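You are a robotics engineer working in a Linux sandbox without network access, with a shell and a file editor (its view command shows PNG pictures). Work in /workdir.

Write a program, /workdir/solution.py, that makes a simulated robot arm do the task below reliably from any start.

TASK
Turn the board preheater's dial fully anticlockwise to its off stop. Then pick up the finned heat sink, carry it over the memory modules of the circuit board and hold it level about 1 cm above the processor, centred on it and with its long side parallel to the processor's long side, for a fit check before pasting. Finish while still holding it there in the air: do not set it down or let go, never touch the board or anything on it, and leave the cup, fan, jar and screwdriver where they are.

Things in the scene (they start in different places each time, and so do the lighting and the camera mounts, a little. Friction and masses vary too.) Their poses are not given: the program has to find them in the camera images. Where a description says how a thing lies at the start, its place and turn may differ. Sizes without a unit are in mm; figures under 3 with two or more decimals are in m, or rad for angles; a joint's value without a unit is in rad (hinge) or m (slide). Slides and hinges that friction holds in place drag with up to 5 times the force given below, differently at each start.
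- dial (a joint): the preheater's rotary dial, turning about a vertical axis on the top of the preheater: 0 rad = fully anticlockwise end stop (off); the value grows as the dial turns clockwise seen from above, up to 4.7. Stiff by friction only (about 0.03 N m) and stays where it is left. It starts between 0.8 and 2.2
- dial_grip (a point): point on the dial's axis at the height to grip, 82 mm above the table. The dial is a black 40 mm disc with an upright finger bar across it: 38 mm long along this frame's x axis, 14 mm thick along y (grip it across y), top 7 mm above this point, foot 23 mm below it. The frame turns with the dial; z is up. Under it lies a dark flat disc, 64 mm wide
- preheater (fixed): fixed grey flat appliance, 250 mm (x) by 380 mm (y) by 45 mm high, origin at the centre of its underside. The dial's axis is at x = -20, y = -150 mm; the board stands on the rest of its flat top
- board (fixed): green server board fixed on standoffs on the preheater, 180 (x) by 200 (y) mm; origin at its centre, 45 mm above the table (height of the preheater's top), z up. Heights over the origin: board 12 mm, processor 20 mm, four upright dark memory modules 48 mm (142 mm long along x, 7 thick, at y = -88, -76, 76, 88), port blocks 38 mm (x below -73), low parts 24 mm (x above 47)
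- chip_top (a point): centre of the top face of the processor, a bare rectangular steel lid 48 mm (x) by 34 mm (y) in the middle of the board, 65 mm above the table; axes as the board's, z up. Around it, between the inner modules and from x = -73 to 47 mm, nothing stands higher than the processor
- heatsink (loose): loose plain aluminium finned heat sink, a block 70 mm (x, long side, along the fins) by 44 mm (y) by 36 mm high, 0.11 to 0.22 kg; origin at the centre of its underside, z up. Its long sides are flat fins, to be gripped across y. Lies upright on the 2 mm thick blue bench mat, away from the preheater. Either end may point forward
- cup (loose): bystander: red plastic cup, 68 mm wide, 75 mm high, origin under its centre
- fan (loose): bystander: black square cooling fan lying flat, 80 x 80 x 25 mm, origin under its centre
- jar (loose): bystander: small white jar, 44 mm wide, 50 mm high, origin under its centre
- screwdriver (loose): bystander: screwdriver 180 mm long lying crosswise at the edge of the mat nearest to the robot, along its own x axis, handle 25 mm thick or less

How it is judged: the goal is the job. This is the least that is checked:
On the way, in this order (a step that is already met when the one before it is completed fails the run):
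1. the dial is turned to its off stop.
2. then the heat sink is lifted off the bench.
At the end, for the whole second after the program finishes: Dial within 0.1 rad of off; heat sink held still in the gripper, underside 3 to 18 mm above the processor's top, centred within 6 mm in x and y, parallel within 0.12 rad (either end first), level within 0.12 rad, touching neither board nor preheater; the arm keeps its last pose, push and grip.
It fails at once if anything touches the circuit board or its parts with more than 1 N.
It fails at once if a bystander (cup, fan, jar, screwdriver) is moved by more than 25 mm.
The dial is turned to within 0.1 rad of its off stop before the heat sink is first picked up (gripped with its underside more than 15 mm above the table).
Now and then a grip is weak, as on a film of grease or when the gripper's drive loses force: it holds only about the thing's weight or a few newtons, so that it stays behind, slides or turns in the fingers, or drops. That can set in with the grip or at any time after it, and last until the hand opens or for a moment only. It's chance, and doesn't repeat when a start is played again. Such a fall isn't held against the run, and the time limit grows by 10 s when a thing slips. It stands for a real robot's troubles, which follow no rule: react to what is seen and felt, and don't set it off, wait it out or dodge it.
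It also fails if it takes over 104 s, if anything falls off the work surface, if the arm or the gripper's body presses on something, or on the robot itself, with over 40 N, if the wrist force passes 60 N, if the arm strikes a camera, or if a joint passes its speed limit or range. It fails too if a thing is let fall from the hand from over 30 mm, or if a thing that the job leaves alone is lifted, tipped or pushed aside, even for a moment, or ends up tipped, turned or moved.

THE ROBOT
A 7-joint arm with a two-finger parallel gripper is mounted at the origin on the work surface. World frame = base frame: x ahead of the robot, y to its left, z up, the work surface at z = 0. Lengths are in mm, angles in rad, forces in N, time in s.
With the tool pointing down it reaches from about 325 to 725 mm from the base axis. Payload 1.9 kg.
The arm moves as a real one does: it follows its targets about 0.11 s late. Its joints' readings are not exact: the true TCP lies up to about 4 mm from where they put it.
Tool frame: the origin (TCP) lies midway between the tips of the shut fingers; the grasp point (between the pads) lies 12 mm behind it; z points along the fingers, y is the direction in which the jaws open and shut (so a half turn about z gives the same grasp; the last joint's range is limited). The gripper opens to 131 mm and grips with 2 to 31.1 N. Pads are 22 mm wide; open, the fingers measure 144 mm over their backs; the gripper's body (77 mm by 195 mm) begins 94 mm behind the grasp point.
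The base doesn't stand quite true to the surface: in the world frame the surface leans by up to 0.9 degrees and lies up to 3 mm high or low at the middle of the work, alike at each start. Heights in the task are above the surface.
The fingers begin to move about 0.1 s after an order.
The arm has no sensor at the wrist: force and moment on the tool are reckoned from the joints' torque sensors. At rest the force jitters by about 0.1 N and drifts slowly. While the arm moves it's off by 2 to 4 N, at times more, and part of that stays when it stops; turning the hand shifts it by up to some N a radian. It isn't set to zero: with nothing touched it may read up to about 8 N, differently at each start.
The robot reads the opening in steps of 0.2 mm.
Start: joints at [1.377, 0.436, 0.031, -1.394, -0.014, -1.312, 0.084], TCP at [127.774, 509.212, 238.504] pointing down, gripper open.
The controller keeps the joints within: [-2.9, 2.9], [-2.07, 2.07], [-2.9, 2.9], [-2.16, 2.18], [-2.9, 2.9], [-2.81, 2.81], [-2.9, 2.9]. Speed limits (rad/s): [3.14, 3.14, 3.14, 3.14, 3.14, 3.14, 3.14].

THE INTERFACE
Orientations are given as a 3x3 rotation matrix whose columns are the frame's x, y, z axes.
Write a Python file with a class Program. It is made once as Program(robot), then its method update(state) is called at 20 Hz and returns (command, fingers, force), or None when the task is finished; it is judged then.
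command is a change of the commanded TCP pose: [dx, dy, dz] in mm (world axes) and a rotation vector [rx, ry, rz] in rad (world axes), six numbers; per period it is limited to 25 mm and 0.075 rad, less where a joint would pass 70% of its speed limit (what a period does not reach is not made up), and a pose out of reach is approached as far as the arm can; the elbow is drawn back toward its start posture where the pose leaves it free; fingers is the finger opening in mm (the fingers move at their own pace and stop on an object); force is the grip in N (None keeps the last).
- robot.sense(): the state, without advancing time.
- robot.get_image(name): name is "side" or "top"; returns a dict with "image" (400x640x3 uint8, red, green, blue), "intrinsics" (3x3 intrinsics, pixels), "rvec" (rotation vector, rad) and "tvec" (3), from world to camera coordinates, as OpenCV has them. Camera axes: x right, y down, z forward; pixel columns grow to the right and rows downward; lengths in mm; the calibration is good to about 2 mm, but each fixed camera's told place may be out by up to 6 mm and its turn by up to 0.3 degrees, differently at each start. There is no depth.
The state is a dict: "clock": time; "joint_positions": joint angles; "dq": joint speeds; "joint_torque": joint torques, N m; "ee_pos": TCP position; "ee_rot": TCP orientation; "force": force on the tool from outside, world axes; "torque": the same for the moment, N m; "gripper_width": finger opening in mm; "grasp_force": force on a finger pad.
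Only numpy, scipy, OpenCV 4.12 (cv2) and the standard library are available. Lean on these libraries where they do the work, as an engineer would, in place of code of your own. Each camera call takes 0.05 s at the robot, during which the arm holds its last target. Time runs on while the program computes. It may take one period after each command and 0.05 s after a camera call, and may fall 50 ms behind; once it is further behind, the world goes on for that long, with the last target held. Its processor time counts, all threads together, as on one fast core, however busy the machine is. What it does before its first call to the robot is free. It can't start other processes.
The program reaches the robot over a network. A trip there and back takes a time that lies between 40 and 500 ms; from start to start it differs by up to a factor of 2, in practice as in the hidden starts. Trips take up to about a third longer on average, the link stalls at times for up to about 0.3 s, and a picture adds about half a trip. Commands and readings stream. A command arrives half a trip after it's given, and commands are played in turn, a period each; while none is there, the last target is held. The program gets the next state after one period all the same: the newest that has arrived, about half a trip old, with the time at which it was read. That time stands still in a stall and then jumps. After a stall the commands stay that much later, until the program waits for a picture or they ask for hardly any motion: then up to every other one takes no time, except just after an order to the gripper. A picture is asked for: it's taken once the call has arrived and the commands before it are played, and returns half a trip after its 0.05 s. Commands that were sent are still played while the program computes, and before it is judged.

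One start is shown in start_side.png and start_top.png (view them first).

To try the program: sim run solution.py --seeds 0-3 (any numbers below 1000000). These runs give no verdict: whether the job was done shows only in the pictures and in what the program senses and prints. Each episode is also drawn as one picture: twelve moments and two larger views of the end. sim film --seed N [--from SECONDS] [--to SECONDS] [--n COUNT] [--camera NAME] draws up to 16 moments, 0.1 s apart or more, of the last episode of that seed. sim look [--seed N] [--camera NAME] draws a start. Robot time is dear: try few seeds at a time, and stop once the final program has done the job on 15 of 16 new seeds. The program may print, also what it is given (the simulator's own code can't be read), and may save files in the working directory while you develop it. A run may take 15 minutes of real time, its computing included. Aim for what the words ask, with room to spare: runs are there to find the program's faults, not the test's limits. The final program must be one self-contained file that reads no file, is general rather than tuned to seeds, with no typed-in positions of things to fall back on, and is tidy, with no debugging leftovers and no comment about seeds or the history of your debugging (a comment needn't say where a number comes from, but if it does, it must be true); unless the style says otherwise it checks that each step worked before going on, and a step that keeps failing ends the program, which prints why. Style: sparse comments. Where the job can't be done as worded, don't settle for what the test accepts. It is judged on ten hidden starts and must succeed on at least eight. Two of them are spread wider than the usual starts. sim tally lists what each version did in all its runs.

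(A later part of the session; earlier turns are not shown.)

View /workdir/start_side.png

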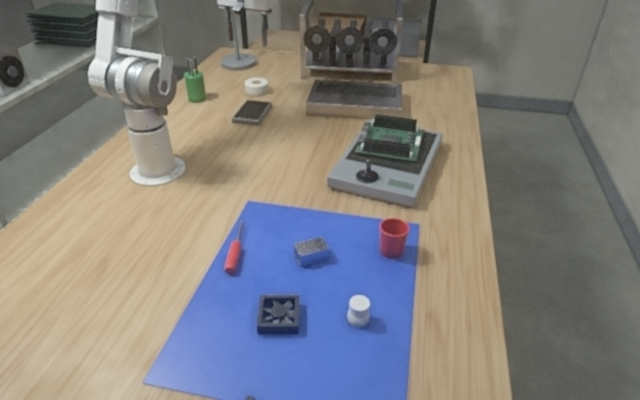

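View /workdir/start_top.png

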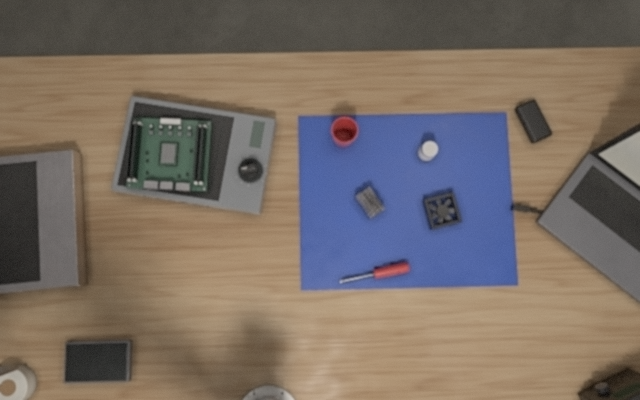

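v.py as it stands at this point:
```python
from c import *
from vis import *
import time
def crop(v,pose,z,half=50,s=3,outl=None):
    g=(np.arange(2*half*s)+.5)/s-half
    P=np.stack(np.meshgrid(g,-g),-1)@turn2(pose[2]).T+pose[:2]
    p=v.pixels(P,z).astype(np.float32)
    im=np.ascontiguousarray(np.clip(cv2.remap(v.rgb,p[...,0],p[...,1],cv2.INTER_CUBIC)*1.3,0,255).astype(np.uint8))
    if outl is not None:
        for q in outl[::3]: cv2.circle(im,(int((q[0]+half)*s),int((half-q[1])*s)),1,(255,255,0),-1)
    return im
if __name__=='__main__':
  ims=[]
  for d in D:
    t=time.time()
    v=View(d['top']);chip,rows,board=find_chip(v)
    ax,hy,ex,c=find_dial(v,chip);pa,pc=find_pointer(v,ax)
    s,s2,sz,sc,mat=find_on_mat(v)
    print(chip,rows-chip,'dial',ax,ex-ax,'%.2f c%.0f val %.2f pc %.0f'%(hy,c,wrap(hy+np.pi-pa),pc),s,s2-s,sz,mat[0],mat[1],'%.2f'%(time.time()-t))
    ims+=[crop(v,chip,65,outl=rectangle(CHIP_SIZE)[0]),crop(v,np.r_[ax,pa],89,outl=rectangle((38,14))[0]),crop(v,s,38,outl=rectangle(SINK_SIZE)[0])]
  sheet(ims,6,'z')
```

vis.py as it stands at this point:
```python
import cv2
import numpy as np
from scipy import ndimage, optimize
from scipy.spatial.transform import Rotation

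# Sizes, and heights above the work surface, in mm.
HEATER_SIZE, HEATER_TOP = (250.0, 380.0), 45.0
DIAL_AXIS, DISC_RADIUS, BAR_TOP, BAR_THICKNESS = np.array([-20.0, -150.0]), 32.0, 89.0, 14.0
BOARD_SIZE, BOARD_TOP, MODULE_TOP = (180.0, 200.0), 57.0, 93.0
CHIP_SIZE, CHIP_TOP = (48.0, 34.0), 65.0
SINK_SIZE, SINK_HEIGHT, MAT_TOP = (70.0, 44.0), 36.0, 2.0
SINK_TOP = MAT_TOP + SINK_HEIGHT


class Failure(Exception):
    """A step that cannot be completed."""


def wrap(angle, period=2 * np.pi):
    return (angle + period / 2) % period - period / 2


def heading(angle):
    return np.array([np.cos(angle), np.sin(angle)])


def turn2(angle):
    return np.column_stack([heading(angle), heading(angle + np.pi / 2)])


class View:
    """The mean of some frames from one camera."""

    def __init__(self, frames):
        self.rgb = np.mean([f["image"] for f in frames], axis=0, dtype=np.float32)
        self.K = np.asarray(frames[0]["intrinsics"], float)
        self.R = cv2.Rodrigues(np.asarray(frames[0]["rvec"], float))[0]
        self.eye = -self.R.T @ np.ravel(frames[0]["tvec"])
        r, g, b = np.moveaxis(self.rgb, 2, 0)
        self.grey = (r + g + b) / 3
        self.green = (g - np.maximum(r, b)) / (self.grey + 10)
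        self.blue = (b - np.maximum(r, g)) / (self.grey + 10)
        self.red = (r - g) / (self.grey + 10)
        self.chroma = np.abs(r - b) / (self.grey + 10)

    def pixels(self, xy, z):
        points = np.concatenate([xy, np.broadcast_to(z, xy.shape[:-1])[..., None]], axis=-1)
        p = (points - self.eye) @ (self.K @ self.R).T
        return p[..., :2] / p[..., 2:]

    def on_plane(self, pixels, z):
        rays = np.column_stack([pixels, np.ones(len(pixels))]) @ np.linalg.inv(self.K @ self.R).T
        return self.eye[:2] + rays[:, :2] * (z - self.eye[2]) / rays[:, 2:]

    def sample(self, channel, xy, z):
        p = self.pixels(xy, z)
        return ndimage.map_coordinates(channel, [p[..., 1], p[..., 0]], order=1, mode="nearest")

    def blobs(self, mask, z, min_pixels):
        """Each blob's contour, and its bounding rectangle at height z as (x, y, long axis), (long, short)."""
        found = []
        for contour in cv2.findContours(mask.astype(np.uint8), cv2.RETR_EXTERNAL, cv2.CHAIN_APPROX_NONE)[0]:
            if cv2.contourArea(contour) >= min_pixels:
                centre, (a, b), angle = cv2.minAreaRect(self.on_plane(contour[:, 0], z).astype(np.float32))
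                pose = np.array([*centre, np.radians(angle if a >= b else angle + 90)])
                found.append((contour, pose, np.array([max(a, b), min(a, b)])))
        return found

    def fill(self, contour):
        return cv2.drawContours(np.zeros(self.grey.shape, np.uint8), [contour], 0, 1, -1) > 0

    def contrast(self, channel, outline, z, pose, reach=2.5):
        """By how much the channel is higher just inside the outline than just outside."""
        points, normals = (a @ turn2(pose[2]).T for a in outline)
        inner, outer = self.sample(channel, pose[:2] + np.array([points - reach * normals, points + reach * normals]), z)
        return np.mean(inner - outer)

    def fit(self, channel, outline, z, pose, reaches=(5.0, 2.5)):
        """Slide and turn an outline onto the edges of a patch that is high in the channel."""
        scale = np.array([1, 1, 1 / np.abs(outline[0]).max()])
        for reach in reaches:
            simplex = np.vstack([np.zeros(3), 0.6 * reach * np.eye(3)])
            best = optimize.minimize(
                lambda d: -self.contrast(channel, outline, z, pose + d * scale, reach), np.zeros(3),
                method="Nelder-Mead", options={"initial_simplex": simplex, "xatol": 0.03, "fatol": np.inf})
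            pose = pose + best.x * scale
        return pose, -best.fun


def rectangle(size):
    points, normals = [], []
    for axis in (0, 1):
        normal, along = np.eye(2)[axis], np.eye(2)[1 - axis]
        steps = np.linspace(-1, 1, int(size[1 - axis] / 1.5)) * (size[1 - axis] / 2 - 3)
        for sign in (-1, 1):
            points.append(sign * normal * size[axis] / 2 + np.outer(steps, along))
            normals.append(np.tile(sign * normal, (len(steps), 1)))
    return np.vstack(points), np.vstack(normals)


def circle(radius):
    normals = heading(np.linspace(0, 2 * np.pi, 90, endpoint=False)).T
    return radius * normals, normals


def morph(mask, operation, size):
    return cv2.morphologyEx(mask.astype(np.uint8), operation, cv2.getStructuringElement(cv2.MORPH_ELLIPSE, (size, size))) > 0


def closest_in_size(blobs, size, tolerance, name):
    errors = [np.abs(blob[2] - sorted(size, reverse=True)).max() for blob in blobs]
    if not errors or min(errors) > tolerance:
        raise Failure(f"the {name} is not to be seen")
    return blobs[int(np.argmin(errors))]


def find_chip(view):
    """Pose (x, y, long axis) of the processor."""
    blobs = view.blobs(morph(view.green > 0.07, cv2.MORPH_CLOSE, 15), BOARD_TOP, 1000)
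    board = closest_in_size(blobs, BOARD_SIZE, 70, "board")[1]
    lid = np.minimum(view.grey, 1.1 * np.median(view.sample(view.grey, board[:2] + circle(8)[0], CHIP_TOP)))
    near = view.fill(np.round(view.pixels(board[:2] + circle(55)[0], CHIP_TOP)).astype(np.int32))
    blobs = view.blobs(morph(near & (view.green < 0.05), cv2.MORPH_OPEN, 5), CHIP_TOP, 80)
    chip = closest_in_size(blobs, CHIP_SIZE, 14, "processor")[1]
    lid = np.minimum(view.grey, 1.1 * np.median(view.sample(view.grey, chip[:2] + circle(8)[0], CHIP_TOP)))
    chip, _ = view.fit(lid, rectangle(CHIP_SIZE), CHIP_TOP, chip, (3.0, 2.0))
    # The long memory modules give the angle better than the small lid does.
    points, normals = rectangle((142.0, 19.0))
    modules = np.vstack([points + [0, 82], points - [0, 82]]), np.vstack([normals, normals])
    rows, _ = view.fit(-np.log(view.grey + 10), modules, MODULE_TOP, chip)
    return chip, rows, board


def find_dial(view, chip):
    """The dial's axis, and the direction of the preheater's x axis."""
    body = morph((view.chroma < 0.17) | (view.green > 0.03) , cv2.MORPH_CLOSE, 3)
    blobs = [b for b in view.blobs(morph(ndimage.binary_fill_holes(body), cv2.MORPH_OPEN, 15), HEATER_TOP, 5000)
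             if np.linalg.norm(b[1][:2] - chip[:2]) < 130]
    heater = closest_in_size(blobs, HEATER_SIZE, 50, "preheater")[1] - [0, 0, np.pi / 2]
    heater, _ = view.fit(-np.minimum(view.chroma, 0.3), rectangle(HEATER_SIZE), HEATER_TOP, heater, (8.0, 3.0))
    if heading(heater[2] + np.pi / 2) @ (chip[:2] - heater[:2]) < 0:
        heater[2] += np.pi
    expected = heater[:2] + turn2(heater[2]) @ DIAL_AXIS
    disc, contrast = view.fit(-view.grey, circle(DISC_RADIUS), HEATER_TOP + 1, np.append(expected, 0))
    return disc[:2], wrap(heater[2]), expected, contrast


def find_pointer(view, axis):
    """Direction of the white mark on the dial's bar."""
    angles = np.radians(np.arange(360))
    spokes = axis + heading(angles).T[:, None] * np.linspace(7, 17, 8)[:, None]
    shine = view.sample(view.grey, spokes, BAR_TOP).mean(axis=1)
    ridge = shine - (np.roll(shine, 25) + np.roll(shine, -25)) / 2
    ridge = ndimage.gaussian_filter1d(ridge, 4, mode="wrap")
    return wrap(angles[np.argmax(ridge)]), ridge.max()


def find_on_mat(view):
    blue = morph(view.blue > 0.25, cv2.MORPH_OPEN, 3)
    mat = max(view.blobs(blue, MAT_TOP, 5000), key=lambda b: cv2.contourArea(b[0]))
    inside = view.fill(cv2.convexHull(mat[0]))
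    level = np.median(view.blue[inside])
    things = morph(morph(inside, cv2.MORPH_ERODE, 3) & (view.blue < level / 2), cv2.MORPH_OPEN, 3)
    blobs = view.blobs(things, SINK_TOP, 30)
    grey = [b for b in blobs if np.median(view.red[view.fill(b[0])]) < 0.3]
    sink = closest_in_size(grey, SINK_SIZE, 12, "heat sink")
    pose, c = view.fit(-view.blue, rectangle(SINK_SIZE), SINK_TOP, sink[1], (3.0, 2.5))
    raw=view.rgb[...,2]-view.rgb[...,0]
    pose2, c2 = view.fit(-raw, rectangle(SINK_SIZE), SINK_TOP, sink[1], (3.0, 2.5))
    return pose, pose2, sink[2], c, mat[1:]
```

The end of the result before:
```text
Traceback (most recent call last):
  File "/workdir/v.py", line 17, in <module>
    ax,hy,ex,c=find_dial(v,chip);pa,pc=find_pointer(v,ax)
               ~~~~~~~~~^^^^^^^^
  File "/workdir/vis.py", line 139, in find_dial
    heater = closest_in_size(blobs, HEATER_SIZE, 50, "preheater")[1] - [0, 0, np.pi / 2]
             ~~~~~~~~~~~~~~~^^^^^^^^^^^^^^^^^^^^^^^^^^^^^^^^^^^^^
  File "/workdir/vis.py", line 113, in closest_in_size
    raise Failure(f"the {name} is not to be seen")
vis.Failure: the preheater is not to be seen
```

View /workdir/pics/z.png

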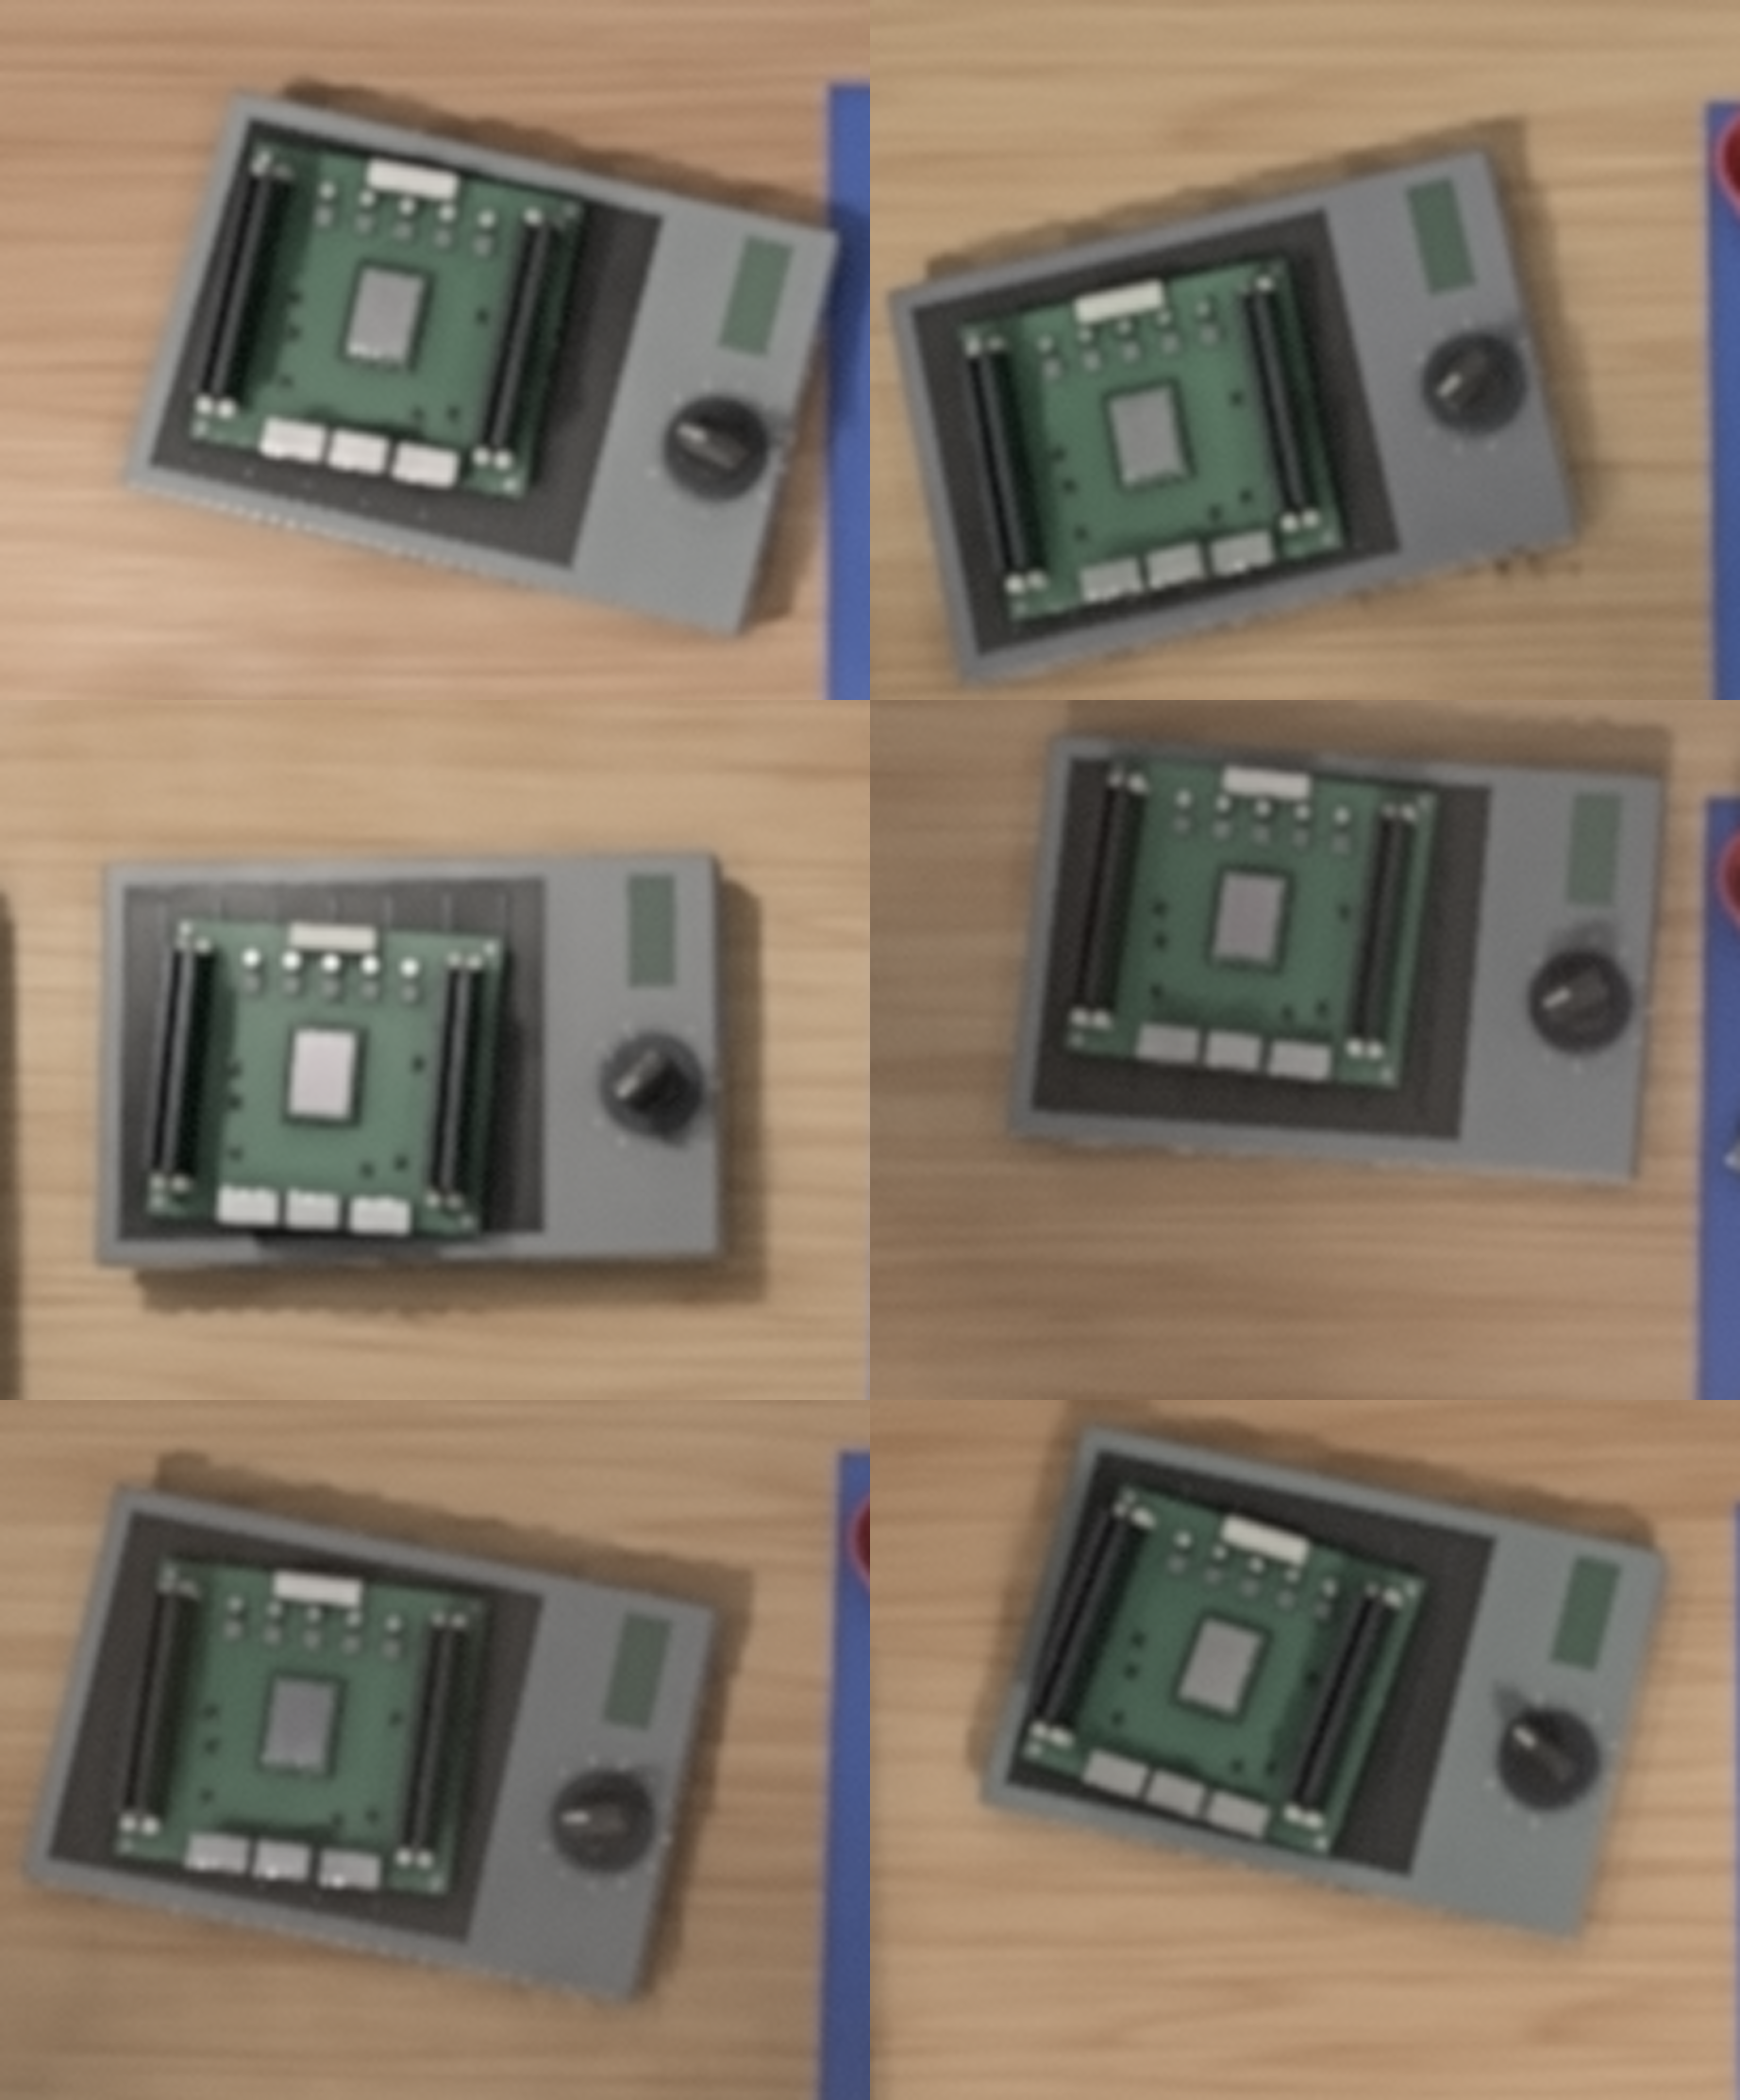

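```bash
cd /workdir; python3 - <<'E'
s=open('vis.py').read()
a=s.index('def find_dial');b=s.index('def find_pointer')
s=s[:a]+'''def find_dial(view, chip):
    """The dial's axis, and the direction of the preheater's x axis."""
    grid = np.mgrid[-140:141:4, -300:301:4].reshape(2, -1).T
    spots = chip[:2] + grid[np.abs(grid[:, 1]) > 125] @ turn2(chip[2]).T
    shade = np.log(view.grey + 10)
    inner, outer = (view.sample(shade, spots[:, None] + circle(DISC_RADIUS + d)[0][::4], HEATER_TOP) for d in (-5, 5))
    spot = spots[np.argmax(np.percentile(outer - inner, 25, axis=1))]
    disc, contrast = view.fit(-view.grey, circle(DISC_RADIUS), HEATER_TOP + 1, np.append(spot, 0))
    outline = rectangle(HEATER_SIZE)
    plain = -np.minimum(view.chroma, 0.35)
    poses = [np.append(disc[:2] - turn2(a) @ DIAL_AXIS, a) for a in np.radians(np.arange(0, 360, 2))]
    poses = [p for p in poses if np.linalg.norm(p[:2] - chip[:2]) < 140]
    heater = max(poses, key=lambda p: view.contrast(plain, outline, HEATER_TOP, p, 8.0))
    heater, c2 = view.fit(plain, outline, HEATER_TOP, heater)
    expected = heater[:2] + turn2(heater[2]) @ DIAL_AXIS
    return disc[:2], wrap(heater[2]), expected, contrast


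'''+s[b:]
open('vis.py','w').write(s)
E
python3 v.py
```

```text
[616.16 172.99   2.96] [-7.26  8.6  -0.03] dial [538.59 -20.4 ] [-0.43 -2.09] -0.24 c41 val 1.76 pc 41 [ 534.12 -199.52    2.07] [ 0.83 -0.55  0.01] [74.46 46.4 ] [ 543.51 -364.58    1.57] [558.16 453.31] 0.11
[547.78 257.25   0.2 ] [0.33 6.94 0.01] dial [577.56  64.63] [-1.38 -2.69] 0.22 c31 val 1.03 pc 42 [ 549.12 -158.47    0.49] [-1.49  1.14 -0.  ] [71.01 48.67] [ 535.15 -356.2     1.57] [555.3 452.1] 0.08
[552.26 244.    -0.03] [ 3.95  7.12 -0.01] dial [551.84  48.82] [-1.3 -3.3] 0.04 c31 val 0.91 pc 38 [ 577.02 -308.83    1.47] [2.96 2.3  0.06] [74.5  47.48] [ 540.86 -370.81    1.57] [556.84 454.29] 0.08
[655.78 243.7    2.83] [-20.05  14.07   0.  ] dial [592.34  49.51] [-1.07 -2.15] -0.21 c37 val 1.00 pc 45 [ 532.8  -214.22    2.6 ] [0.26 2.46 0.02] [71.52 48.64] [ 546.65 -365.09    1.57] [556.57 455.01] 0.09
[577.09 154.63   2.93] [-6.08  8.46 -0.01] dial [550.61 -37.07] [-0.87 -0.77] -0.11 c34 val 2.00 pc 43 [ 533.32 -195.05    0.25] [-1.87  3.14  0.02] [72.59 50.66] [ 537.99 -364.77    1.57] [558.19 452.92] 0.08
[575.74 184.54   2.84] [-6.64  9.27  0.  ] dial [512.39   1.58] [-1.81 -3.01] -0.21 c40 val 1.34 pc 19 [ 663.69 -206.33    1.09] [-0.75 -0.51  0.03] [72.08 50.37] [ 534.24 -365.98    1.57] [555.02 451.68] 0.08
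[672.47 181.12  -0.1 ] [ 3.74  6.93 -0.  ] dial [626.88 -15.56] [-2.48 -1.3 ] -0.06 c33 val 0.99 pc 36 [ 549.09 -142.25    2.56] [-0.94 -0.9   0.  ] [73.   46.31] [ 539.15 -369.42    1.58] [557.64 452.8 ] 0.08
[648.84 182.76  -0.05] [ 2.42  6.81 -0.01] dial [606.78 -18.54] [-0.98 -2.84] -0.13 c33 val 1.77 pc 39 [ 480.25 -247.68    2.65] [1.14 1.76 0.02] [73.06 48.63] [ 539.29 -367.88    1.58] [557.89 454.59] 0.08
[669.92 169.79   0.11] [-0.35  6.7  -0.01] dial [667.6  -26.39] [-3.4  -1.45] 0.14 c30 val 1.64 pc 42 [ 466.45 -159.27    1.92] [-2.9  -1.66  0.05] [72.88 51.66] [ 540.47 -368.91    1.57] [556.94 452.2 ] 0.08
[566.71 251.72   0.24] [-0.33  7.14 -0.  ] dial [569.05  43.76] [-1.25 -2.63] 0.13 c39 val 2.09 pc 35 [ 397.44 -322.36    2.89] [-0.38  2.79  0.02] [72.33 49.68] [ 546.36 -363.65    1.57] [556.11 452.  ] 0.08
[576.95 228.61   3.03] [4.29 6.59 0.01] dial [524.14  48.12] [-1.62 -3.13] -0.18 c27 val 1.27 pc 35 [ 429.85 -242.26    1.01] [-1.73  1.02  0.03] [71.33 49.72] [ 539.04 -366.08    1.57] [555.86 452.47] 0.08
[645.25 227.13   2.83] [6.01 5.2  0.  ] dial [589.35  29.3 ] [-2.79 -3.97] -0.23 c35 val 2.02 pc 41 [ 553.22 -279.59    0.95] [-1.17 -0.13 -0.  ] [70.63 46.88] [ 533.71 -367.44    1.57] [558.22 453.63] 0.09
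[501.78 180.02   2.89] [-4.68  7.96 -0.  ] dial [455.62  -4.24] [-1.2  -2.57] -0.16 c41 val 1.35 pc 41 [ 627.4  -273.46    2.69] [-0.36 -3.31  0.07] [70.03 51.41] [ 540.32 -360.5     1.57] [554.49 453.32] 0.08
[626.57 259.89   2.9 ] [5.51 5.99 0.01] dial [594.77  54.7 ] [-0.39 -2.93] -0.12 c22 val 2.17 pc 30 [ 583.37 -255.03    1.87] [0.77 0.82 0.02] [73.42 45.52] [ 544.59 -363.93    1.57] [557.18 454.45] 0.08
```

View /workdir/pics/z.png

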